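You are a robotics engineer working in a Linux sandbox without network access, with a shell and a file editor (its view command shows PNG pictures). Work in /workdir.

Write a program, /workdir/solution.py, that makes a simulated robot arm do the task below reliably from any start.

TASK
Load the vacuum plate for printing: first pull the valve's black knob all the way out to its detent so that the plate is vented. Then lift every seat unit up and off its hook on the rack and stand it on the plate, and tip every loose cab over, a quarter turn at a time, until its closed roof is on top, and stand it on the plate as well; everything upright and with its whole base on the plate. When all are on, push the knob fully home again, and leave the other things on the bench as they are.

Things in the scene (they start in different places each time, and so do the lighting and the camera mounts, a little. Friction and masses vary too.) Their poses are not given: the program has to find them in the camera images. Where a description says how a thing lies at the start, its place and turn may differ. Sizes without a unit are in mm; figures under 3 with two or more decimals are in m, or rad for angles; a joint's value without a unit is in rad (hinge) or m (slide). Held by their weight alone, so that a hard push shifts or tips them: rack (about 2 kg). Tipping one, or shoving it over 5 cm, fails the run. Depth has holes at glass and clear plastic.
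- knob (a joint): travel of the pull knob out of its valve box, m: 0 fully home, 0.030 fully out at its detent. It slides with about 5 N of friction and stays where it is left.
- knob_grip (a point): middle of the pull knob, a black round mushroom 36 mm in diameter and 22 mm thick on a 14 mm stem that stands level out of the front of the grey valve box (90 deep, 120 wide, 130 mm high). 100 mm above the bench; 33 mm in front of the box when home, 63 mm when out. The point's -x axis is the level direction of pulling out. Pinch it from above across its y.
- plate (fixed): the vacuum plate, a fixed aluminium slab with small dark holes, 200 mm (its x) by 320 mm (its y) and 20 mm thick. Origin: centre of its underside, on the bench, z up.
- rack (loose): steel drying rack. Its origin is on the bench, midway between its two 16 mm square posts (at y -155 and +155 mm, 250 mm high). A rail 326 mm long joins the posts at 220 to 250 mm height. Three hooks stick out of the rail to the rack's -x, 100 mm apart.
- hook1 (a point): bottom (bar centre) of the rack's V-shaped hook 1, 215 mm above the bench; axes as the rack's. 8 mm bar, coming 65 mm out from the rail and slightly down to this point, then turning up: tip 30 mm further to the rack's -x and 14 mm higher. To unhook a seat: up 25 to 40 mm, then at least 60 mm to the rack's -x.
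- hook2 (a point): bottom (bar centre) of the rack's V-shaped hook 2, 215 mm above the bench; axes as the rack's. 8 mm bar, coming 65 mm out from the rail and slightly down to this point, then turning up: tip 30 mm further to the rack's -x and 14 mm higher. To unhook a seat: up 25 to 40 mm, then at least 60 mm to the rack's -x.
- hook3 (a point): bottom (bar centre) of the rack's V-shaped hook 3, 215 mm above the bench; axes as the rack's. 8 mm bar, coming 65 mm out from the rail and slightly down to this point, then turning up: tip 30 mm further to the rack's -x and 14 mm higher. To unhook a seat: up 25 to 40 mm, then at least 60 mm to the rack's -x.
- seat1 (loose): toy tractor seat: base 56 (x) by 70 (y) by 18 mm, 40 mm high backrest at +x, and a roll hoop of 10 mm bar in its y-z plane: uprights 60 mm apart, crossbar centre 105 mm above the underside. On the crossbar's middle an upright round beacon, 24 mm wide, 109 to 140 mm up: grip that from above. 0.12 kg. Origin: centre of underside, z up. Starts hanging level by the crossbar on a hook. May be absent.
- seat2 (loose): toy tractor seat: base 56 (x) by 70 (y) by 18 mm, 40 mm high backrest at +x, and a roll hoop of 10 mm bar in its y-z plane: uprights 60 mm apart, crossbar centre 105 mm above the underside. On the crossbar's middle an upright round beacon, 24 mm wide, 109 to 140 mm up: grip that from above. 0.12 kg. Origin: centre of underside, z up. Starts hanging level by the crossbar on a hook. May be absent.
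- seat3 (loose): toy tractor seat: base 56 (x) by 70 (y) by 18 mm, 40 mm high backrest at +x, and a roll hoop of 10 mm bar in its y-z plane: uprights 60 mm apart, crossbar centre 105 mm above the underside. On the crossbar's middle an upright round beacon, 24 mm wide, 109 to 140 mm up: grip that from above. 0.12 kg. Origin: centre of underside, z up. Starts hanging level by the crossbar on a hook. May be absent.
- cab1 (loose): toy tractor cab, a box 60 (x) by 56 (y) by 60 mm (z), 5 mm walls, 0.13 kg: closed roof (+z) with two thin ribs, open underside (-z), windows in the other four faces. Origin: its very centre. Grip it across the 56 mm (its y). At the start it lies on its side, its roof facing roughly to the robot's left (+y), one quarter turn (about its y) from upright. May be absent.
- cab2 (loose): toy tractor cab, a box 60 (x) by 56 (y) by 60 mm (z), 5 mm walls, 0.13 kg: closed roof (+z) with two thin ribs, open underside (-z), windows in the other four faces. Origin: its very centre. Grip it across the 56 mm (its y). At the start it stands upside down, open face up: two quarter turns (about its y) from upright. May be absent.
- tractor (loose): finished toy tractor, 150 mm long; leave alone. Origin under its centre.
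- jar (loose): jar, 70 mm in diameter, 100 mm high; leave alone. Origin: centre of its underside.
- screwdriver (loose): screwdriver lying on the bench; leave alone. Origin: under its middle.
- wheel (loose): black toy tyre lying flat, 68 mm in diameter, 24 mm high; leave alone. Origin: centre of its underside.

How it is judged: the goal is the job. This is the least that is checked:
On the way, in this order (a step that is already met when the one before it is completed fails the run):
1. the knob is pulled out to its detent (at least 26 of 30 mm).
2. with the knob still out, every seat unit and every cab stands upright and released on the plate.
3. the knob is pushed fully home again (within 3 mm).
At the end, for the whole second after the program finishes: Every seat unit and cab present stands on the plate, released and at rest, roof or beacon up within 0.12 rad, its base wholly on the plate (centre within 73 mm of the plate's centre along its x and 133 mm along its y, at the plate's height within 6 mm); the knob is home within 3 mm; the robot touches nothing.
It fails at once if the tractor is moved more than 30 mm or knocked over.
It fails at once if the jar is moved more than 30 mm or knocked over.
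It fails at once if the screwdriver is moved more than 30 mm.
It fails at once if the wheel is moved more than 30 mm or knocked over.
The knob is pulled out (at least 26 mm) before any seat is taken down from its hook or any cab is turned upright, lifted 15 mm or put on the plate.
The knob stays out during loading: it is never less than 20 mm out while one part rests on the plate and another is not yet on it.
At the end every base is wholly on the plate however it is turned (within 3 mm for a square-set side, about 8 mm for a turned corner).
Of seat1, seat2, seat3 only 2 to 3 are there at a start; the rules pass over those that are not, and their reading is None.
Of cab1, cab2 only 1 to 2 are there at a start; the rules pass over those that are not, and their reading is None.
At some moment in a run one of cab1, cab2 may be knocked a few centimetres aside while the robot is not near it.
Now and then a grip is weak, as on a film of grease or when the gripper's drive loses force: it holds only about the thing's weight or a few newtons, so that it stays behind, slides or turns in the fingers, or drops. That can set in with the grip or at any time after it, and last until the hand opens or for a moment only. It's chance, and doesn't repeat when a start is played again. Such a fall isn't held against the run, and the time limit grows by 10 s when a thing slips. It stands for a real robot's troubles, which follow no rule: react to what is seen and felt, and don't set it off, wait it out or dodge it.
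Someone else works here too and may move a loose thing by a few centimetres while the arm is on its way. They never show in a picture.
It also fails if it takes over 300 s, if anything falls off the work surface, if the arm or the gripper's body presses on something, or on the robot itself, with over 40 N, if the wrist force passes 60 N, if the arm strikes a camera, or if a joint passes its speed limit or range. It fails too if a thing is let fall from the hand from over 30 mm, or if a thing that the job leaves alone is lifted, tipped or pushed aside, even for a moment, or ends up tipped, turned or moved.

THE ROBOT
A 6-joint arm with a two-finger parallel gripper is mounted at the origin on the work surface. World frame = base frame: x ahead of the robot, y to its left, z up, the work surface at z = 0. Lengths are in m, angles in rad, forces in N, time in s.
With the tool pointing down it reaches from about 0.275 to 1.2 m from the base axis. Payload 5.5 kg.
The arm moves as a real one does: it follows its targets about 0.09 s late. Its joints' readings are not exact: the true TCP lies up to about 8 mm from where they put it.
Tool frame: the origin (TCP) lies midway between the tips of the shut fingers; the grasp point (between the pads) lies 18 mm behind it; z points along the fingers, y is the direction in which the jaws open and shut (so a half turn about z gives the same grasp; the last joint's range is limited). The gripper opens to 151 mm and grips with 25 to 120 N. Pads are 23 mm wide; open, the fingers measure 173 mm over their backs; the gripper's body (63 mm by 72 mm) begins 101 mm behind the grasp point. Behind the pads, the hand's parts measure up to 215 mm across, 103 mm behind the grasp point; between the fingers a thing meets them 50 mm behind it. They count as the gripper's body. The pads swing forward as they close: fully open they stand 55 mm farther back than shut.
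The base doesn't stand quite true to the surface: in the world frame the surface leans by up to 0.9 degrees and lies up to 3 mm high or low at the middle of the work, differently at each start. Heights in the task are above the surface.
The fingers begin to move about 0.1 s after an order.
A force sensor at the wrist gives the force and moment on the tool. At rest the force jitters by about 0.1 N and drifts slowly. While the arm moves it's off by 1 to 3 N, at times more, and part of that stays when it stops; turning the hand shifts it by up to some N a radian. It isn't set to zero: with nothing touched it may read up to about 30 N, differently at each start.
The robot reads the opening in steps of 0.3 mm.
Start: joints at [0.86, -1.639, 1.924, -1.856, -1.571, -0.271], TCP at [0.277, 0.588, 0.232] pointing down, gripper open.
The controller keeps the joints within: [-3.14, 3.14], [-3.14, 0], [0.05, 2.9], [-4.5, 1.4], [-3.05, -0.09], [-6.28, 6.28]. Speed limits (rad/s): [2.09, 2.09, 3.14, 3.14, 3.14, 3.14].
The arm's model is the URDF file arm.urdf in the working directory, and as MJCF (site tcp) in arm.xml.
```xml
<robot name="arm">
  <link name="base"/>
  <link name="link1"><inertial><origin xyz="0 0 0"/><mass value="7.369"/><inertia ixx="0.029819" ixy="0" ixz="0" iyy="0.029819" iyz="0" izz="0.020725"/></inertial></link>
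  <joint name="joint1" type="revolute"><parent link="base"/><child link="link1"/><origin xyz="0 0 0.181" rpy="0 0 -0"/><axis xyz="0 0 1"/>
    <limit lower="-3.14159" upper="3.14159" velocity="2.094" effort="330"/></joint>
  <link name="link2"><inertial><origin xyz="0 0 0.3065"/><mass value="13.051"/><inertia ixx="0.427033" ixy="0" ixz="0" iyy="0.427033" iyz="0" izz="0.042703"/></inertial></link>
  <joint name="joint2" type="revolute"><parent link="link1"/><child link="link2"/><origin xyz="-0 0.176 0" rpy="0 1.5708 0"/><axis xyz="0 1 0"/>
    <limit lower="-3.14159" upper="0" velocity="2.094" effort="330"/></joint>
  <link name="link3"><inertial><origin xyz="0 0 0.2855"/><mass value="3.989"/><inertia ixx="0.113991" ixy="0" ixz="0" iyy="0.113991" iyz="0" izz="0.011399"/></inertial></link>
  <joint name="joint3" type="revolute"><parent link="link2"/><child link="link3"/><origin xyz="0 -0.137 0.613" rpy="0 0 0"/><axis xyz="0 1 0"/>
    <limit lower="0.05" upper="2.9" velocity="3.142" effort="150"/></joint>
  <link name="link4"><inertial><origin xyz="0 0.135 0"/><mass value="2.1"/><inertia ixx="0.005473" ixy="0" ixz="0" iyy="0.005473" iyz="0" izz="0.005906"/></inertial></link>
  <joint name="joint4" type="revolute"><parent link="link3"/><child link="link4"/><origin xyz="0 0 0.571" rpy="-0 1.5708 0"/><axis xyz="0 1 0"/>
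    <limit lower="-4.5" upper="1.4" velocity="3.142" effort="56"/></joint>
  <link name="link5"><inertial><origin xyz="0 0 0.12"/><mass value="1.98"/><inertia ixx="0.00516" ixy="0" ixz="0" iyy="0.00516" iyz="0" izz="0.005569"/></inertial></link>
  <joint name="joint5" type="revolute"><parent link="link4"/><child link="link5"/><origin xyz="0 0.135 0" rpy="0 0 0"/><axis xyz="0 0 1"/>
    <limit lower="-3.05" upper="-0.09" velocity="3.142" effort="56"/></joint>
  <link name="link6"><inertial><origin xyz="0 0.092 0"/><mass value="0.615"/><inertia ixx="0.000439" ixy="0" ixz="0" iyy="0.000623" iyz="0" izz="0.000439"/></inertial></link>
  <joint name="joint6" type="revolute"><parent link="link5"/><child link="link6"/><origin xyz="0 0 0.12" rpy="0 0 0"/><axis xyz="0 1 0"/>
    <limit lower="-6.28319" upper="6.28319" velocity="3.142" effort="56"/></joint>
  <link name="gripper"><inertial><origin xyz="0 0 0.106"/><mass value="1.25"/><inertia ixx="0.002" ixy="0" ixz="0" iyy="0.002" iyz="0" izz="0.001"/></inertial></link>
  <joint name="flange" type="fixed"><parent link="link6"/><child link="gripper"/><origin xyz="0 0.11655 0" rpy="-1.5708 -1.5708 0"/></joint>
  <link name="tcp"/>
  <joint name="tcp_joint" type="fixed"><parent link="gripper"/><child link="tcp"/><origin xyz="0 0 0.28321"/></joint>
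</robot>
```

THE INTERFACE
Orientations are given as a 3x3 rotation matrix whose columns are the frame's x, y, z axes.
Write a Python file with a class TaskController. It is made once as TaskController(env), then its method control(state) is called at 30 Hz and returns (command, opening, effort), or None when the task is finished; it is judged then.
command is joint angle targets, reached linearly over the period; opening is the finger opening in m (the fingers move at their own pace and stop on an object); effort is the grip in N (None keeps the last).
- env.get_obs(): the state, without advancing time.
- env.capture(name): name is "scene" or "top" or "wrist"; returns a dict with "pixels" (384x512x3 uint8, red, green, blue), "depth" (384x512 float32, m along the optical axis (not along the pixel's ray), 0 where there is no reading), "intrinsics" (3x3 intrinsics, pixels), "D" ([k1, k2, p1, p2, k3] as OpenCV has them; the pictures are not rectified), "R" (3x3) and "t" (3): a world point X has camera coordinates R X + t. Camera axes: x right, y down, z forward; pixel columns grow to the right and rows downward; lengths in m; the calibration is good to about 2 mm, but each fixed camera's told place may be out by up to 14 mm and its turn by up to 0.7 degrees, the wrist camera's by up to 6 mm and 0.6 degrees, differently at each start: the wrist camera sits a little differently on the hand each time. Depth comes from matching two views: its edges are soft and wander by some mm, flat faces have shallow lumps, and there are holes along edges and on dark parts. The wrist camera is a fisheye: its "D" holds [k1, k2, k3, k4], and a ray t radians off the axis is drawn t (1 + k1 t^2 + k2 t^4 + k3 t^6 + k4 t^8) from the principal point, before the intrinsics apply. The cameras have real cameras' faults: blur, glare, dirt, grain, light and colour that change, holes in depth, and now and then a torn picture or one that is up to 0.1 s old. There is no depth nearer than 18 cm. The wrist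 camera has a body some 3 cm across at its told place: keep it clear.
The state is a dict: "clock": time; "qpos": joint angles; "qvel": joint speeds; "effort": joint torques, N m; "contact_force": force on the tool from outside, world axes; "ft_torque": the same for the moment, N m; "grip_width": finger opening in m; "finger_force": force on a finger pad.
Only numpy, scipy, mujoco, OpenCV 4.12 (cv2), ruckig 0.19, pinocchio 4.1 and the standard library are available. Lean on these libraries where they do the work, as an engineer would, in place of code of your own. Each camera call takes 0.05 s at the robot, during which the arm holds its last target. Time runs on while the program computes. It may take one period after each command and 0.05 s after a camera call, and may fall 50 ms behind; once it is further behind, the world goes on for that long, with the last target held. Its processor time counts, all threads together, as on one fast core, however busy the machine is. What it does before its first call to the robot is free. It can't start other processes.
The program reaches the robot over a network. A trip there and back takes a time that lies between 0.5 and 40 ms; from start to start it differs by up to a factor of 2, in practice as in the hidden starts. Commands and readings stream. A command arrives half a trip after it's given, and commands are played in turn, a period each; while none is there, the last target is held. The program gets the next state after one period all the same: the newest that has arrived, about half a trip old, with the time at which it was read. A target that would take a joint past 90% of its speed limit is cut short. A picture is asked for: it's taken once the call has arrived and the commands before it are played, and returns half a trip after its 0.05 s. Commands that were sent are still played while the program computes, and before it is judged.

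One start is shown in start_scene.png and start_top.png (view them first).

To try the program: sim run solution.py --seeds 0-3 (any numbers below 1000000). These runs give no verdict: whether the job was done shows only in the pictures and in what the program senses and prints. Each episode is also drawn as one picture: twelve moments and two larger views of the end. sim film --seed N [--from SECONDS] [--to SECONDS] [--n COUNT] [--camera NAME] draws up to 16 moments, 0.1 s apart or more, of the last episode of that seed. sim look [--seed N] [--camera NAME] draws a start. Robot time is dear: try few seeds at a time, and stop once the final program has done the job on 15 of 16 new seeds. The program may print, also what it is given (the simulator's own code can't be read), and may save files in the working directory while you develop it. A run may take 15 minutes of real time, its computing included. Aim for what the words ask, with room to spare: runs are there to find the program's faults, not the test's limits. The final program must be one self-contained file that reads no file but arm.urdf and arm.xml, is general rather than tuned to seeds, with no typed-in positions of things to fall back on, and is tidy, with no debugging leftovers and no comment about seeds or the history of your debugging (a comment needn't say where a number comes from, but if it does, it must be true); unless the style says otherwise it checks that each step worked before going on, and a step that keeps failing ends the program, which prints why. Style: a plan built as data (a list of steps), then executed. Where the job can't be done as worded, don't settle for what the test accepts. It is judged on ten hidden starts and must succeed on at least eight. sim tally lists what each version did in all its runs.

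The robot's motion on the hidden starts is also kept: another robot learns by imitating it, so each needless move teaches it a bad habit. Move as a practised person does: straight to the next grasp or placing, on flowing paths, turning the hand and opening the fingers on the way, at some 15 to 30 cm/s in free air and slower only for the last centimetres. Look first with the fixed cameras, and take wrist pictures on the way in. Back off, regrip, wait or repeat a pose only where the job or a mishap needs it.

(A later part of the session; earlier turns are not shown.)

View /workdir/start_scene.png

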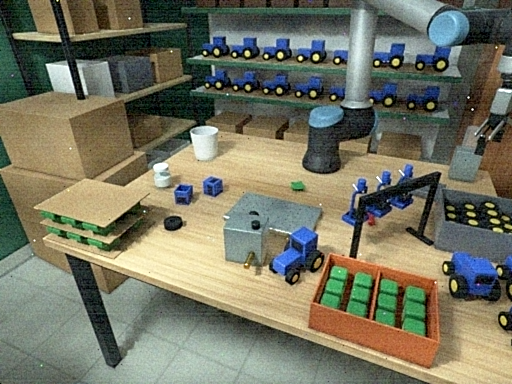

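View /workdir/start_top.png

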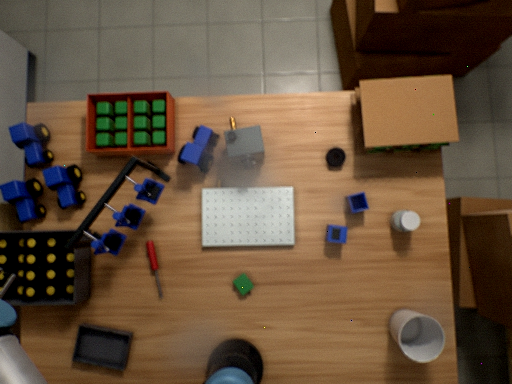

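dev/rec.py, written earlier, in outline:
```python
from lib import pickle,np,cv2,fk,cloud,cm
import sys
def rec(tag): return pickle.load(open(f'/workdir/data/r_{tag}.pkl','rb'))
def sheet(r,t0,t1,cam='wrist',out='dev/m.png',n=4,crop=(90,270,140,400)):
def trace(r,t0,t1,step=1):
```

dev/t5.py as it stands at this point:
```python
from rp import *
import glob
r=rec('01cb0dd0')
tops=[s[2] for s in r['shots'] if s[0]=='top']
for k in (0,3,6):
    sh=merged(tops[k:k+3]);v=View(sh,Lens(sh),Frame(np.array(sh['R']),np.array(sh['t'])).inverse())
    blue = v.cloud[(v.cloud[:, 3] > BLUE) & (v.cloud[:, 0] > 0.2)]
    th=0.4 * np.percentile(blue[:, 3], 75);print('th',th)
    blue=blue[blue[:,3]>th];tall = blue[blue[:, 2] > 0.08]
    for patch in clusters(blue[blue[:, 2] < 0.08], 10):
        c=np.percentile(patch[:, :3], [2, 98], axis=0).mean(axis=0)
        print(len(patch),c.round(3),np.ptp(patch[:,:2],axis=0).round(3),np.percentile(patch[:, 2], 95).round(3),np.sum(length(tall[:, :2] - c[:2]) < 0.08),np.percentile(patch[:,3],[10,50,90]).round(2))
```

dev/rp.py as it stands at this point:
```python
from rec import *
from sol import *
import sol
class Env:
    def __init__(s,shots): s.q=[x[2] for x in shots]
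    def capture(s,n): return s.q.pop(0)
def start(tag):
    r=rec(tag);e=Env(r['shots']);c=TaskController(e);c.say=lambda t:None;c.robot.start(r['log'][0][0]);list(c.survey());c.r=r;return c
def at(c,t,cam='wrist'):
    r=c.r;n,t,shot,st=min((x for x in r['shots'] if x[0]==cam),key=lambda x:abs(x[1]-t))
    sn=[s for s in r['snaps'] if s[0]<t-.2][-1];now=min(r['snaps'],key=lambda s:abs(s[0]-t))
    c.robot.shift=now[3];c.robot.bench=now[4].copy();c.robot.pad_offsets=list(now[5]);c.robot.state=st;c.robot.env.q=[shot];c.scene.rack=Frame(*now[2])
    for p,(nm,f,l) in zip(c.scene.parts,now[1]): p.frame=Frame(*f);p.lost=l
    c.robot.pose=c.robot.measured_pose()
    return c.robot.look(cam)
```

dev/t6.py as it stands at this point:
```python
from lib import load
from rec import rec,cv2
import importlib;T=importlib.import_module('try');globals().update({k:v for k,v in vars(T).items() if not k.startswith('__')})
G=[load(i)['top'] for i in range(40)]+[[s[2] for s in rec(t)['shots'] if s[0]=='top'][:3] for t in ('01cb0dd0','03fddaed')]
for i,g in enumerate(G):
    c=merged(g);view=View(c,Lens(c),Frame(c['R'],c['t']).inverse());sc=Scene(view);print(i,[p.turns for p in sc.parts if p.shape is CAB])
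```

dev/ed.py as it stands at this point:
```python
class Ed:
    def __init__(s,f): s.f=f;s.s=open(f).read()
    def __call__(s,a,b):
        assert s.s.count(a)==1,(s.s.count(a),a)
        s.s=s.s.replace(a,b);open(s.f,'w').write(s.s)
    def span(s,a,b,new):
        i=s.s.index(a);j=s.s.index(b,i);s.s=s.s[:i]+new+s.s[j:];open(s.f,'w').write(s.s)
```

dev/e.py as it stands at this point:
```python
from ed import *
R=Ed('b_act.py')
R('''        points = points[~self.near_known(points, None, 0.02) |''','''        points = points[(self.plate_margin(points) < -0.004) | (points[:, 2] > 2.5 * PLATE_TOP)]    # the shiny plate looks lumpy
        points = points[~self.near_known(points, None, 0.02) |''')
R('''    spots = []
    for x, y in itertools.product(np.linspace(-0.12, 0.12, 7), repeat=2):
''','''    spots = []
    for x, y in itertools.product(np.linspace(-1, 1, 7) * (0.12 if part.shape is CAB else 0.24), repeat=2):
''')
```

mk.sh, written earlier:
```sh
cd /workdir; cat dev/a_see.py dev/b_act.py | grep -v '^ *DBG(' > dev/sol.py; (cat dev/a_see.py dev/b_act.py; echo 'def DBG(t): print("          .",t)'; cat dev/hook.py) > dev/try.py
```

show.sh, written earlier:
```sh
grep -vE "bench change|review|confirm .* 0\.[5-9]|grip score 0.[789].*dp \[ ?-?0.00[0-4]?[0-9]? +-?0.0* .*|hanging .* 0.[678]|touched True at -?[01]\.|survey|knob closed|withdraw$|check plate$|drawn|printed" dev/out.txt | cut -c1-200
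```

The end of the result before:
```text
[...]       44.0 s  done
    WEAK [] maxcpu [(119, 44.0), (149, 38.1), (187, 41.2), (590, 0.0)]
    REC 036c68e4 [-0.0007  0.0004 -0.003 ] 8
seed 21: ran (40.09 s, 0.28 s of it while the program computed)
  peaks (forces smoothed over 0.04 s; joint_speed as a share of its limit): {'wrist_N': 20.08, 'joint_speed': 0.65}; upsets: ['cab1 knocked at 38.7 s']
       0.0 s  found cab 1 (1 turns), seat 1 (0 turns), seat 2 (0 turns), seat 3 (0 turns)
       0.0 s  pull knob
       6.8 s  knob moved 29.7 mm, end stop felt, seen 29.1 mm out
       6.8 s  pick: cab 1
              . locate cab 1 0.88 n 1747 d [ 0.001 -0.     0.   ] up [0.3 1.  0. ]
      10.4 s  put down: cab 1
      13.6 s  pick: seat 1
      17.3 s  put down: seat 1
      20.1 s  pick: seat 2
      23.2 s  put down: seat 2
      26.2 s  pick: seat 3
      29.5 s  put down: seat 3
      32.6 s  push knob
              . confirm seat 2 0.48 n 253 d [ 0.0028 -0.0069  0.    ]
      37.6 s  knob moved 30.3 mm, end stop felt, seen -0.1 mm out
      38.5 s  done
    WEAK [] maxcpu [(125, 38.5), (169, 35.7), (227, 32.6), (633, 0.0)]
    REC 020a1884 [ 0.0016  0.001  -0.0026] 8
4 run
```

```bash
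cd /workdir; grep drawn dev/out.txt; grep -n -A14 "37.6 s  knob moved" dev/out.txt | cut -c1-140; cat > dev/t5.py <<'E'
from rec import *
r=rec('01562bcf');print([(s[0],round(s[1],1)) for s in r['shots']]);sheet(r,19,38,n=4)
E
python3 dev/t5.py; sed -n '/^seed 19/,/33.7 s  pick/p' dev/out.txt | cut -c1-140
```

View /workdir/dev/m.png

```text
seed 18 drawn, picture: /workdir/pics/film_70_18.png
seed 19 drawn, picture: /workdir/pics/film_70_19.png
seed 20 drawn, picture: /workdir/pics/film_70_20.png
seed 21 drawn, picture: /workdir/pics/film_70_21.png
510:      37.6 s  knob moved 30.3 mm, end stop felt, seen -0.1 mm out
511-      37.6 s  withdraw
512-              . review top cab 1 0.00 0.00
513-              . review top seat 1 0.00 0.00
514-              . review top seat 2 0.00 0.00
515-              . review top seat 3 0.00 0.00
516-              . review scene cab 1 0.92 0.00
517-              . confirm cab 1 0.63 n 283 d [-0.0053 -0.0045  0.    ]
518-              . bears 0.55 0.07
519-              . review scene seat 1 0.96 0.00
520-              . confirm seat 1 0.60 n 346 d [-0.0055 -0.0027  0.    ]
521-              . bears 0.48 0.13
522-              . review scene seat 2 1.00 0.00
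523-              . confirm seat 2 0.58 n 221 d [-0.0014 -0.0059  0.    ]
524-              . bears 0.35 0.11
[('wrist', 0.0), ('top', 0.0), ('top', 0.0), ('top', 0.0), ('scene', 0.0), ('wrist', 4.3), ('wrist', 5.5), ('wrist', 7.1), ('wrist', 8.9), ('top', 10.0), ('wrist', 12.1), ('wrist', 13.0), ('top', 14.7), ('wrist', 18.2), ('wrist', 18.4), ('wrist', 19.6), ('wrist', 22.0), ('top', 25.1), ('wrist', 28.4), ('wrist', 28.9), ('wrist', 29.0), ('wrist', 33.7), ('wrist', 35.6), ('top', 36.7), ('wrist', 38.7), ('wrist', 40.0), ('top', 41.1), ('wrist', 43.4), ('wrist', 44.6), ('wrist', 47.0), ('top', 47.9), ('wrist', 49.5), ('wrist', 50.8), ('wrist', 52.4), ('top', 53.4), ('wrist', 55.4), ('wrist', 56.7), ('top', 56.7), ('top', 59.4), ('wrist', 59.4), ('wrist', 61.3), ('top', 62.2)]
seed 19: ran (63.71 s, 0.45 s of it while the program computed)
  peaks (forces smoothed over 0.04 s; joint_speed as a share of its limit): {'wrist_N': 19.07, 'joint_speed': 0.86}; upsets: ['cab2 knocked 
  printed:
       0.0 s  survey
              . survey cab [ 0.4  -0.31  0.04] n 286 h 0.063 b 0.29 S 0.61
              . survey cab [ 0.51 -0.27  0.03] n 165 h 0.045 b 0.52 S 0.57
       0.0 s  found cab 1 (1 turns), cab 2 (2 turns), seat 1 (0 turns), seat 2 (0 turns)
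       0.0 s  pull knob
              . bench change -2.0
              . knob error [ 0.0009 -0.0001  0.    ] bench -0.0006
              . knob closed, F [0.1 6.1 5.1]
       7.1 s  knob moved 28.9 mm, end stop felt, seen 28.6 mm out
       7.1 s  pick: cab 2
              . bench change 1.9
              . locate cab 2 0.71 n 1360 d [-0.005  0.002  0.   ] up [ 0.  0. -1.]
              . bears 0.67 0.03
              . review top cab 1 1.00 0.00
              . confirm cab 1 0.55 n 395 d [ 0.0001 -0.0007  0.    ]
              . bears 0.56 0.18
      10.3 s  put down: cab 2
              . bench change 0.8
              . grip score 0.81 n 1846 dp [-0.0008  0.     -0.0003] ang [-0.2 -0.1  0. ]
              . place [0.093 0.36  0.   ] [-59.  45.]
              . touched True at -1.0 F [ 0.  -2.6 10.6]
              . confirm cab 2 0.73 n 2092 d [-0.0001 -0.0005  0.    ]
              . bears 0.49 0.02
      13.0 s  pick: cab 2
              . review top cab 1 1.00 0.00
              . confirm cab 1 0.55 n 419 d [0.0008 0.0007 0.    ]
              . bears 0.64 0.16
      15.0 s  put down: cab 2
              . bench change -5.3
              . bench change -5.2
              . grip score 0.90 n 1999 dp [-0.0012  0.      0.0032] ang [-0.  -0.5 -0. ]
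              . place [-0.045 -0.008  0.02 ] [-181.   45.]
              . touched True at -0.5 F [-1.6 -0.   5.5]
              . confirm cab 2 0.90 n 2500 d [-0.0005 -0.0007  0.    ]
              . bears 0.55 0.00
      19.6 s  pick: cab 1
              . bench change 1.3
              . locate cab 1 0.73 n 1721 d [0.002 0.012 0.   ] up [-0.7 -0.7  0. ]
              . bears 0.75 0.05
              . review top cab 2 1.00 0.68
              . locate cab 2 0.60 n 425 d [-0.034 -0.015  0.   ] up [-0.  0.  1.]
              . bears 0.70 0.15
      25.5 s  put down: cab 1
              . bench change 2.3
              . grip score 0.63 n 1959 dp [-0.0034 -0.     -0.0027] ang [ 1.9 87.9  0. ]
              . bench change 2.5
              . grip score 0.62 n 1876 dp [-0.0035 -0.     -0.0027] ang [ 2.  88.3 -0. ]
              . bench change 2.5
              . grip score 0.62 n 1881 dp [-0.0034  0.     -0.0027] ang [ 2. 88. -0.]
              . place [-0.045 -0.095  0.02 ] [-181.  -45.]
              . touched True at -2.4 F [1.6 0.1 5.9]
              . confirm cab 1 0.36 n 2500 d [ 0.0051 -0.0046  0.    ]
              . locate cab 1 0.59 n 1601 d [ 0.005 -0.004 -0.002] up [0. 1. 0.]
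              . bears 0.53 0.05
      33.7 s  put down: cab 1: it does not stand on the plate
      33.7 s  pick: cab 1
seed 19 drawn, picture: /workdir/pics/film_70_19.png
seed 20 drawn, picture: /workdir/pics/film_70_20.png
seed 21 drawn, picture: /workdir/pics/film_70_21.png
4 run
```

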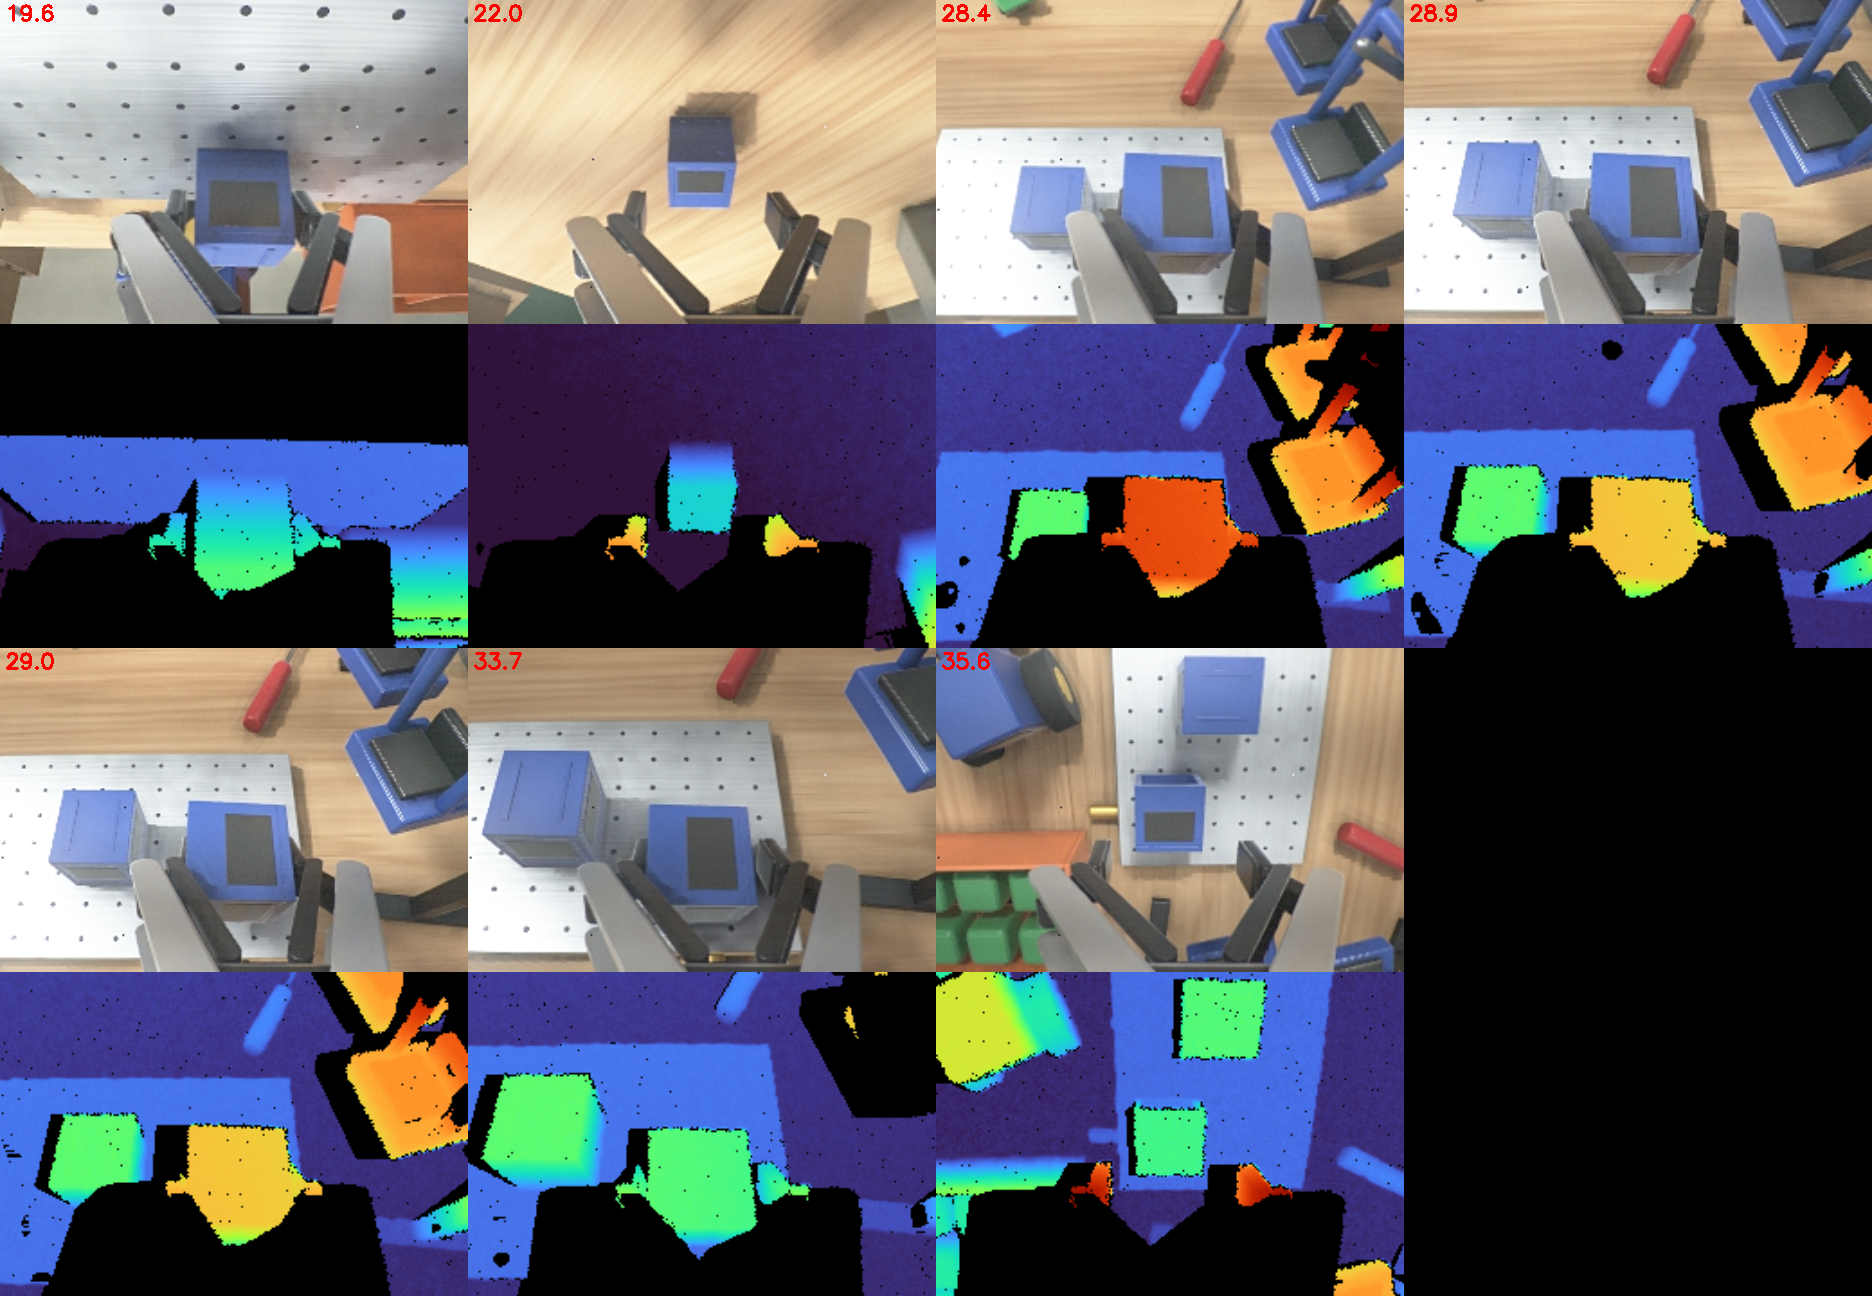

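```bash
cd /workdir; cat > dev/t9.py <<'E'
from rp import *
np.set_printoptions(precision=2,suppress=True,linewidth=200)
c=start('01562bcf');p=c.scene.parts[0];f0=p.frame;print(f0.R[:,2]);v=at(c,22.0);sc=c.scene
cl=sc.raised(v.around(p.middle,.05));sc_,f=best_fit(v,cl,CAB,[f0.moved(p.middle-f0.p)],LEVEL);print(sc_,f.R[:,2])
loc=f.into(cl[:,:3]);b=np.abs(loc)-[.03,.028,.03];face=b.argmax(1);s=np.sort(b,1);ok=(s[:,2]>-.006)&(s[:,1]<-.003)
for k in range(3):
    m=ok&(face==k)
    if m.any(): print(k,m.sum(),np.percentile(cl[m,3],[5,25,50,75,85,95]))
print(window_error(v,loc,cl[:,3],f))
sh=[x for x in c.r['shots'] if abs(x[1]-22)<.1][0][2]['pixels']
print(sh[160:205:3,270])
E
python3 dev/t9.py
```

View /workdir/pics/film_70_21.png

```text
[-0.67  0.75  0.  ]
0.7042246509946217 [-0.67  0.74  0.  ]
0 723 [-0.01  0.    0.11  0.14  0.15  0.15]
1 24 [-0.08 -0.06  0.    0.06  0.11  0.13]
2 715 [0.04 0.05 0.05 0.06 0.06 0.07]
0.20170622093967938
[[ 83  83  97]
 [ 92  93 106]
 [ 84  89 104]
 [ 81  85 100]
 [ 85  87 103]
 [ 85  87 105]
 [ 81  84 104]
 [114 138 208]
 [121 141 193]
 [107 109 107]
 [111 113 110]
 [109 111 108]
 [100 107 119]
 [116 142 220]
 [117 146 224]]
```

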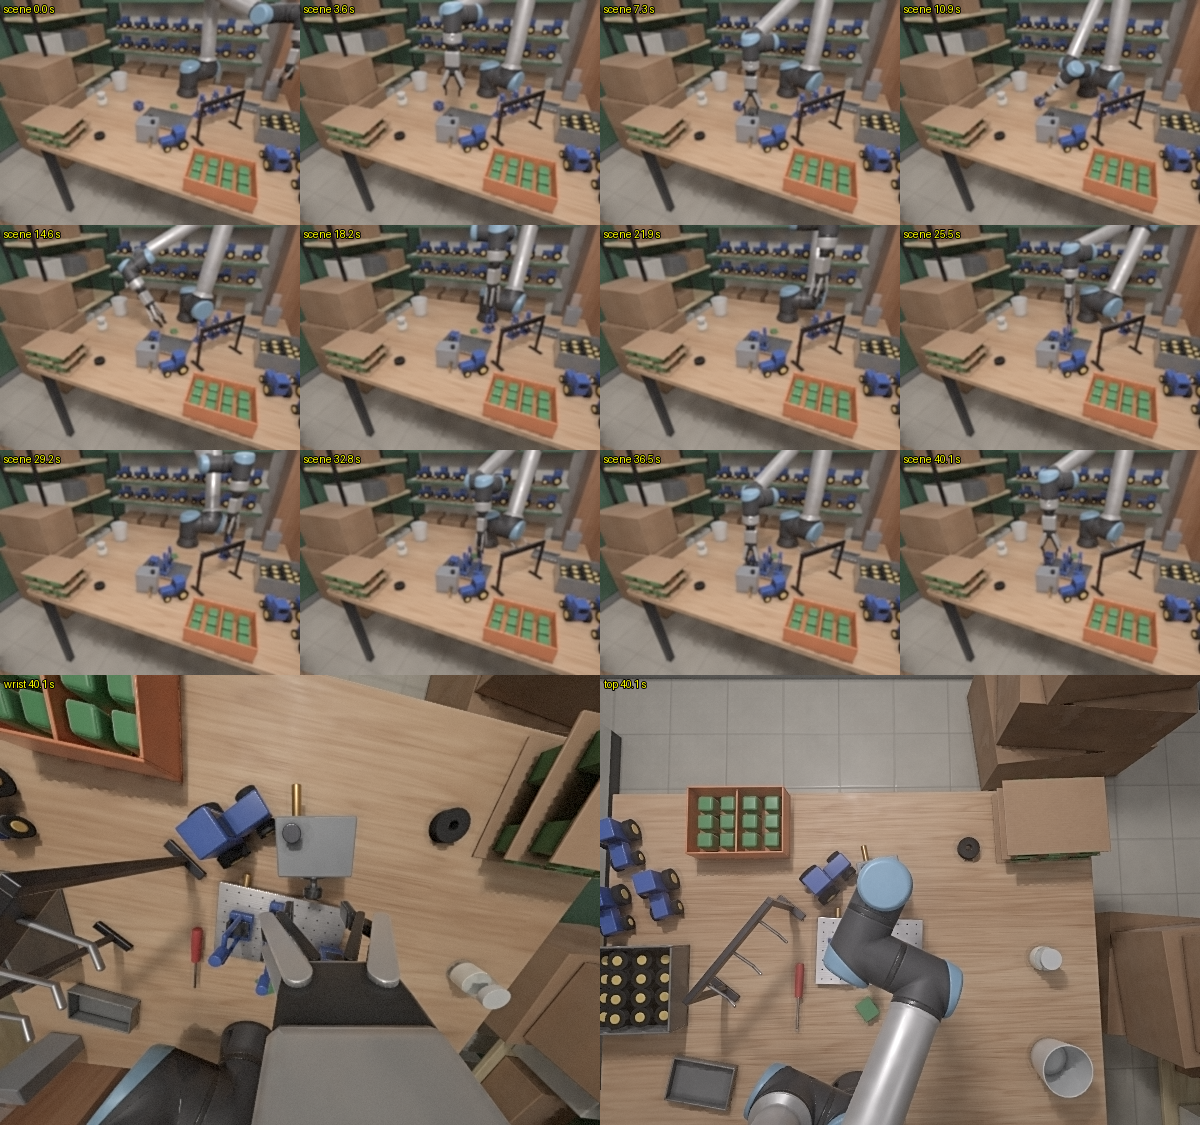

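```bash
cd /workdir; cat > dev/t9.py <<'E'
from rp import *
import glob,os
np.set_printoptions(precision=2,suppress=True,linewidth=200)
for fn in sorted(glob.glob('data/r_*.pkl')):
    tag=fn[7:15]
    if tag=='01cb0dd0': continue
    c=start(tag);r=c.r;tx=r['txt'];out=[]
    for (t,s),(t2,_) in zip(tx,tx[1:]):
        if s.startswith('pick: cab') and s.count(':')==1:
            w=[x[1] for x in r['shots'] if x[0]=='wrist' and t+.3<x[1]<t2]
            if not w: continue
            v=at(c,w[0]);p=[p for p in c.scene.parts if p.name==s[6:]][0]
            cl=thinned(c.scene.unexplained(v.around(p.middle,.06),p),800)
            if len(cl)<100: continue
            _,sq=match_rectangle(cl,np.array([.058,.058]),.003,.05)
            res=sorted([best_fit(v,cl,CAB,[rested(CAB,Frame(sq.R@rest,sq.p),c.scene.support(sq.p))],LEVEL) for rest in CAB_RESTS],key=lambda a:-a[0])
            b=res[0];o=[x for x in res if x[1].R[:,2]@b[1].R[:,2]<.8][0];y=[x for x in res if abs(x[1].R[:,1]@b[1].R[:,1])<.8 and x[1].R[:,2]@b[1].R[:,2]>.8][0]
            print(tag,'%.1f'%w[0],'%.2f'%b[0],b[1].R[:,2],'other roof %.2f other spin %.2f'%(o[0],y[0]))
E
python3 dev/t9.py > /tmp/a; python3 dev/t6.py | grep -v survey > /tmp/s1; cd dev; cat > e.py <<'E'
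from ed import *
A=Ed('a_see.py')
A('''    paint = np.percentile(blueness[seen], 85)
    observed = np.clip(1 - (paint - blueness) / max(paint, BLUE), 0, 1)
''','''    paint = np.full(len(local), 0.35 * np.percentile(blueness[seen], 85))
    for side in np.unique(face[seen]):    # each face has its own light
        paint[face == side] = np.maximum(paint[face == side], np.percentile(blueness[seen & (face == side)], 85))
    observed = np.clip(1 - (paint - blueness) / np.maximum(paint, BLUE), 0, 1)
''')
R=Ed('b_act.py')
R('''        yield from robot.run()
        self.inspect_plate()
''','''        yield from robot.run()
        yield from robot.wait(0.3)    # the arm comes to rest later than its targets
        self.inspect_plate()
''')
E
python3 e.py; cd ..; sh dev/mk.sh; python3 dev/t9.py > /tmp/b; paste /tmp/a /tmp/b | cut -c1-170;python3 dev/t6.py | grep -v survey > /tmp/s2; diff /tmp/s1 /tmp/s2; sim film --seed 21 --from 38.2 --to 40 --n 4 --camera scene
```

```text
00a7d519 9.3 0.87 [0.27 0.96 0.  ] other roof 0.70 other spin 0.64	00a7d519 9.3 0.87 [0.27 0.96 0.  ] other roof 0.70 other spin 0.64
00a7d519 16.2 0.27 [ 0.  0. -1.] other roof 0.17 other spin 0.24	00a7d519 16.2 0.27 [ 0.  0. -1.] other roof 0.17 other spin 0.24
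00a7d519 24.4 0.29 [ 0. -0. -1.] other roof 0.20 other spin 0.25	00a7d519 24.4 0.29 [ 0. -0. -1.] other roof 0.20 other spin 0.25
00a7d519 41.0 0.85 [0. 0. 1.] other roof 0.58 other spin 0.85	00a7d519 41.0 0.85 [0. 0. 1.] other roof 0.58 other spin 0.85
picture: /workdir/pics/part_4_21.png
Traceback (most recent call last):
  File "/workdir/dev/t9.py", line 17, in <module>
    b=res[0];o=[x for x in res if x[1].R[:,2]@b[1].R[:,2]<.8][0];y=[x for x in res if abs(x[1].R[:,1]@b[1].R[:,1])<.8 and x[1].R[:,2]@b[1].R[:,2]>.8][0]
                                                                   ~~~~~~~~~~~~~~~~~~~~~~~~~~~~~~~~~~~~~~~~~~~~~~~~~~~~~~~~~~~~~~~~~~~~~~~~~~~~~~~~~~^^^
IndexError: list index out of range
Traceback (most recent call last):
  File "/workdir/dev/t9.py", line 17, in <module>
    b=res[0];o=[x for x in res if x[1].R[:,2]@b[1].R[:,2]<.8][0];y=[x for x in res if abs(x[1].R[:,1]@b[1].R[:,1])<.8 and x[1].R[:,2]@b[1].R[:,2]>.8][0]
                                                                   ~~~~~~~~~~~~~~~~~~~~~~~~~~~~~~~~~~~~~~~~~~~~~~~~~~~~~~~~~~~~~~~~~~~~~~~~~~~~~~~~~~^^^
IndexError: list index out of range
```

```bash
cd /workdir; sed -i 's/;y=\[x for x in res if abs(x\[1\].R\[:,1\]@b\[1\].R\[:,1\])<.8 and x\[1\].R\[:,2\]@b\[1\].R\[:,2\]>.8\]\[0\]/;y=([x for x in res if abs(x[1].R[:,1]@b[1].R[:,1])<.8 and x[1].R[:,2]@b[1].R[:,2]>.8]+[(0,)])[0]/' dev/t9.py; python3 dev/t9.py
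```

View /workdir/pics/part_4_21.png

```text
00a7d519 9.3 0.87 [0.27 0.96 0.  ] other roof 0.70 other spin 0.64
00a7d519 16.2 0.27 [ 0.  0. -1.] other roof 0.17 other spin 0.24
00a7d519 24.4 0.29 [ 0. -0. -1.] other roof 0.20 other spin 0.25
00a7d519 41.0 0.85 [0. 0. 1.] other roof 0.58 other spin 0.85
01562bcf 8.9 0.70 [ 0.  0. -1.] other roof 0.51 other spin 0.00
01562bcf 22.0 0.87 [-0.67  0.74  0.  ] other roof 0.69 other spin 0.51
01562bcf 35.6 0.82 [-0.01  1.    0.  ] other roof 0.65 other spin 0.37
01b65dbb 9.3 0.81 [ 0.  0. -1.] other roof 0.55 other spin 0.54
01b65dbb 21.3 0.87 [0.39 0.92 0.  ] other roof 0.71 other spin 0.41
01fe1d58 8.6 0.51 [ 0.  0. -1.] other roof 0.34 other spin 0.35
020a1884 9.0 0.88 [0.25 0.97 0.  ] other roof 0.72 other spin 0.41
036c68e4 9.0 0.79 [ 0.  0. -1.] other roof 0.35 other spin 0.70
03fddaed 8.9 0.79 [ 0.  0. -1.] other roof 0.52 other spin 0.52
03fddaed 25.4 0.87 [0.66 0.75 0.  ] other roof 0.69 other spin 0.40
```

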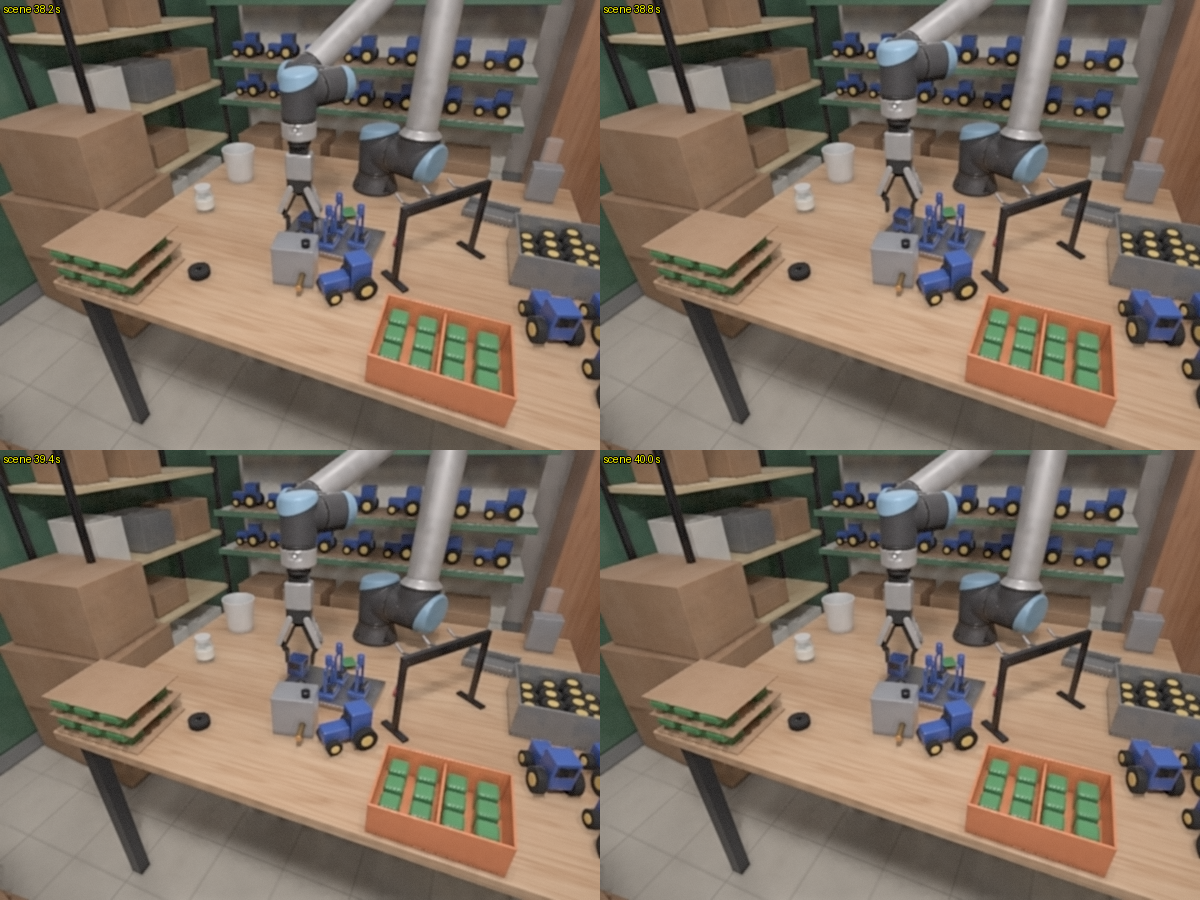

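```bash
cd /workdir/dev; cat > e.py <<'E'
from ed import *
R=Ed('b_act.py')
R('''    def withdraw(self):
        robot = self.robot
        robot.follow(lay_path(robot.pose, shifted(robot.pose, 0.09 * UP)), slow_start=0.02)''','''    def withdraw(self):
        """Rise clear of the work, so that the cameras have a last look at all of it."""
        robot = self.robot
        robot.follow(lay_path(robot.pose, shifted(robot.pose, 0.18 * UP)), slow_start=0.02)''')
R('disturbed = self.review_plate(["top", "scene"])','disturbed = self.review_plate(["top", "scene", "wrist"])')
R('trust=0.07 if camera == "top" else 0.3','trust=0.3 if camera == "scene" else 0.07')
E
python3 e.py; cd ..; sh dev/mk.sh; sim run dev/try.py --seeds 21-25 > dev/out.txt; sh dev/show.sh | grep -v bears
```

```text
seed 21: ran (57.5 s, 0.09 s of it while the program computed)
  peaks (forces smoothed over 0.04 s; joint_speed as a share of its limit): {'wrist_N': 20.06, 'joint_speed': 0.64}; upsets: ['cab1 knocked at 39.3 s']
       0.0 s  found cab 1 (1 turns), seat 1 (0 turns), seat 2 (0 turns), seat 3 (0 turns)
       0.0 s  pull knob
       6.7 s  knob moved 29.6 mm, end stop felt, seen 29.2 mm out
       6.7 s  pick: cab 1
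              . locate cab 1 0.87 n 1780 d [0.002 0.004 0.   ] up [0.2 1.  0. ]
      10.3 s  put down: cab 1
      13.5 s  pick: seat 1
      17.2 s  put down: seat 1
      20.0 s  pick: seat 2
      23.1 s  put down: seat 2
      26.6 s  pick: seat 3
      30.2 s  put down: seat 3
              . confirm cab 1 0.48 n 404 d [ 0.0014 -0.0058  0.    ]
      33.3 s  push knob
      38.4 s  knob moved 30.2 mm, end stop felt, seen 0.2 mm out
              . locate cab 1 0.66 n 298 d [-0.042 -0.062  0.   ] up [-0.  0.  1.]
      39.9 s  withdraw: cab 1 is no longer in its place on the plate
      39.9 s  pull knob
      44.1 s  knob moved 30.4 mm, end stop felt, seen 30.0 mm out
      44.1 s  pick: cab 1
              . locate cab 1 0.86 n 1601 d [ 0.003  0.003 -0.   ] up [0. 0. 1.]
      47.3 s  put down: cab 1
      49.6 s  push knob
      54.5 s  knob moved 30.3 mm, end stop felt, seen -0.1 mm out
      56.0 s  done
    WEAK [] maxcpu [(142, 33.3), (146, 49.6), (172, 39.9), (466, 0.0)]
    REC 020a1884 [ 0.0016  0.0009 -0.0019] 16
seed 22: ran (55.83 s, 0.23 s of it while the program computed)
  peaks (forces smoothed over 0.04 s; joint_speed as a share of its limit): {'wrist_N': 18.1, 'joint_speed': 0.59}
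       0.0 s  found cab 1 (1 turns), cab 2 (2 turns), seat 1 (0 turns), seat 2 (0 turns), seat 3 (0 turns)
       0.0 s  pull knob
       6.9 s  knob moved 28.8 mm, end stop felt, seen 28.8 mm out
       6.9 s  pick: cab 2
              . locate cab 2 0.82 n 1203 d [-0.005  0.002  0.   ] up [-0.  0. -1.]
      12.4 s  put down: cab 2
      14.9 s  pick: cab 2
      16.9 s  put down: cab 2
              . grip score 0.90 n 1938 dp [0.     0.     0.0031] ang [-0.7  0.   0. ]
      20.8 s  pick: cab 1
              . locate cab 1 0.87 n 1652 d [-0.001 -0.001  0.   ] up [0.1 1.  0. ]
      24.0 s  put down: cab 1
      27.1 s  pick: seat 2
      31.4 s  put down: seat 2
      34.7 s  pick: seat 1
      38.3 s  put down: seat 1
      41.4 s  pick: seat 3
      44.8 s  put down: seat 3
      47.9 s  push knob
      52.8 s  knob moved 30.3 mm, end stop felt, seen -0.1 mm out
              . confirm cab 1 0.49 n 237 d [-0.0064 -0.0058  0.    ]
      54.3 s  done
    WEAK [] maxcpu [(132, 54.3), (154, 50.9), (157, 47.9), (537, 0.0)]
    REC 014cb7d2 [-0.0028  0.0017  0.0022] 12
seed 23: ran (68.01 s, 0.28 s of it while the program computed)
  peaks (forces smoothed over 0.04 s; joint_speed as a share of its limit): {'wrist_N': 20.34, 'joint_speed': 0.81}; upsets: ['cab1 was moved 27 mm at 7.7 s', 'cab2 knocked at 36.3 s']
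       0.0 s  found cab 1 (2 turns), cab 2 (1 turns), seat 1 (0 turns), seat 2 (0 turns), seat 3 (0 turns)
       0.0 s  pull knob
       6.9 s  knob moved 29.7 mm, end stop felt, seen 29.4 mm out
       6.9 s  pick: cab 2
              . locate cab 2 0.79 n 1632 d [0.02  0.013 0.   ] up [0.5 0.9 0. ]
      12.3 s  put down: cab 2
      15.6 s  pick: cab 1
              . locate cab 1 0.72 n 1711 d [ 0.001 -0.004  0.   ] up [ 0.  0. -1.]
      19.6 s  put down: cab 1
              . grip score 0.71 n 1987 dp [ 0.      0.     -0.0004] ang [ 0.  -0.2 -0. ]
      22.3 s  pick: cab 1
      24.3 s  put down: cab 1
      27.8 s  pick: seat 1
              . confirm cab 2 0.49 n 356 d [0.002  0.0029 0.    ]
      31.8 s  put down: seat 1
      35.1 s  pick: seat 2
              . locate cab 1 0.59 n 399 d [-0.039 -0.055  0.   ] up [-0.  0.  1.]
      38.6 s  pick: seat 2: cab 1 is no longer in its place on the plate
      38.6 s  put down: seat 2
      41.8 s  pick: cab 1
              . locate cab 1 0.73 n 1631 d [-0.004 -0.     0.   ] up [-0.1 -1.   0. ]
              . confirm cab 2 0.48 n 367 d [0.0027 0.003  0.    ]
      46.5 s  put down: cab 1
      48.5 s  put down: cab 1: it has turned in the fingers
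      48.9 s  put down: cab 1
              . grip score 0.90 n 1998 dp [ 0. -0.  0.] ang [-0.  0.  0.]
              . grip score 0.89 n 1968 dp [ 0.  0. -0.] ang [ 0. -0. -0.]
      52.2 s  pick: seat 3
      56.7 s  put down: seat 3
      60.1 s  push knob
              . confirm cab 2 0.44 n 278 d [-0.0001 -0.0064  0.    ]
              . locate cab 2 0.43 n 291 d [-0.    -0.007  0.   ] up [-0. -0.  1.]
      65.0 s  knob moved 30.3 mm, end stop felt, seen -0.1 mm out
              . confirm cab 2 0.49 n 362 d [0.0001 0.0001 0.    ]
      66.5 s  done
    WEAK [] maxcpu [(115, 66.5), (183, 60.1), (313, 63.0), (546, 0.0)]
    REC 04261972 [-0.0021  0.0013 -0.0042] 12
seed 24: ran (47.78 s, 0.08 s of it while the program computed)
  peaks (forces smoothed over 0.04 s; joint_speed as a share of its limit): {'wrist_N': 20.77, 'joint_speed': 0.54}; upsets: ['cab2 was moved 35 mm at 7.8 s']
       0.0 s  found cab 1 (2 turns), seat 1 (0 turns), seat 2 (0 turns)
       0.0 s  pull knob
       6.8 s  knob moved 28.4 mm, end stop felt, seen 27.8 mm out
       6.8 s  pick: cab 1
              . locate cab 1 0.74 n 1473 d [-0.031 -0.005  0.   ] up [ 0.  0. -1.]
      10.5 s  put down: cab 1
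      13.1 s  pick: cab 1
      15.1 s  put down: cab 1
      18.5 s  pick: seat 1
      22.3 s  put down: seat 1
      25.2 s  put down: seat 1: the grip went weak
      25.2 s  find: seat 1
      25.6 s  seat 1 is at [0.476 0.141 0.12 ], 0 turns from upright
      25.6 s  pick: seat 1
      26.4 s  put down: seat 1
      29.0 s  put down: seat 1: the grip went weak
      29.0 s  find: seat 1
      29.4 s  seat 1 is at [0.476 0.141 0.121], 0 turns from upright
      29.4 s  pick: seat 1
      30.2 s  put down: seat 1
      33.2 s  pick: seat 2
      36.7 s  put down: seat 2
      40.0 s  push knob
      44.8 s  knob moved 30.3 mm, end stop felt, seen -0.1 mm out
      46.3 s  done
    WEAK [22.5, 26.7] maxcpu [(95, 46.3), (125, 40.0), (125, 42.8), (437, 0.0)]
    REC 00872bf5 [ 0.0037 -0.004   0.0042] 12
seed 25: ran (63.68 s, 0.29 s of it while the program computed)
  peaks (forces smoothed over 0.04 s; joint_speed as a share of its limit): {'wrist_N': 22.81, 'joint_speed': 0.63}
       0.0 s  found cab 1 (2 turns), cab 2 (1 turns), seat 1 (0 turns), seat 2 (0 turns), seat 3 (0 turns)
       0.0 s  pull knob
       7.1 s  knob moved 30.2 mm, end stop felt, seen 29.8 mm out
       7.1 s  pick: cab 1
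              . locate cab 1 0.78 n 1331 d [0.003 0.007 0.   ] up [ 0.  0. -1.]
              . confirm cab 2 0.37 n 102 d [-0.0009  0.007   0.    ]
              . locate cab 2 0.44 n 130 d [0.034 0.044 0.   ] up [ 0.  0. -1.]
      12.3 s  put down: cab 1
      12.7 s  put down: cab 1: the grip faltered
      13.1 s  put down: cab 1
              . grip score 0.80 n 1072 dp [-0.0194 -0.      0.0308] ang [ 9.  10.6 -0. ]
      13.6 s  put down: cab 1: it slipped out of the fingers
      13.9 s  find: cab 1
              . locate cab 1 0.66 n 447 d [ 0.006  0.009 -0.027] up [ 0.  0. -1.]
      14.3 s  cab 1 is at [ 0.391 -0.391  0.03 ], 2 turns from upright
      14.3 s  pick: cab 1
              . locate cab 1 0.79 n 1628 d [-0.001 -0.002  0.   ] up [ 0.  0. -1.]
      16.8 s  put down: cab 1
              . grip score 0.40 n 1991 dp [-0.     -0.     -0.0005] ang [-0.1  0.7  0. ]
              . grip score 0.39 n 1908 dp [ 0.     -0.     -0.0006] ang [-0.1  1.4  0. ]
              . grip score 0.37 n 1802 dp [-0.0002  0.     -0.0004] ang [-0.1  1.   0. ]
              . confirm cab 1 0.40 n 2500 d [-0.0007 -0.0001  0.    ]
              . locate cab 1 0.44 n 2276 d [-0.001 -0.     0.   ] up [1.  0.1 0. ]
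      20.1 s  pick: cab 1
      22.1 s  put down: cab 1
      26.2 s  pick: cab 2
              . locate cab 2 0.82 n 1526 d [-0.005  0.003  0.   ] up [0.5 0.9 0. ]
      30.9 s  put down: cab 2
      35.4 s  pick: seat 2
      39.1 s  put down: seat 2
      41.5 s  pick: seat 1
      44.2 s  put down: seat 1
      47.6 s  pick: seat 3
      50.3 s  put down: seat 3
      54.0 s  push knob
      60.6 s  knob moved 30.2 mm, end stop felt, seen -0.1 mm out
      62.1 s  done
    WEAK [] maxcpu [(187, 13.1), (191, 20.1), (243, 58.7), (429, 0.0)]
    REC 00531921 [-0.0034 -0.0035  0.0003] 13
5 run
```

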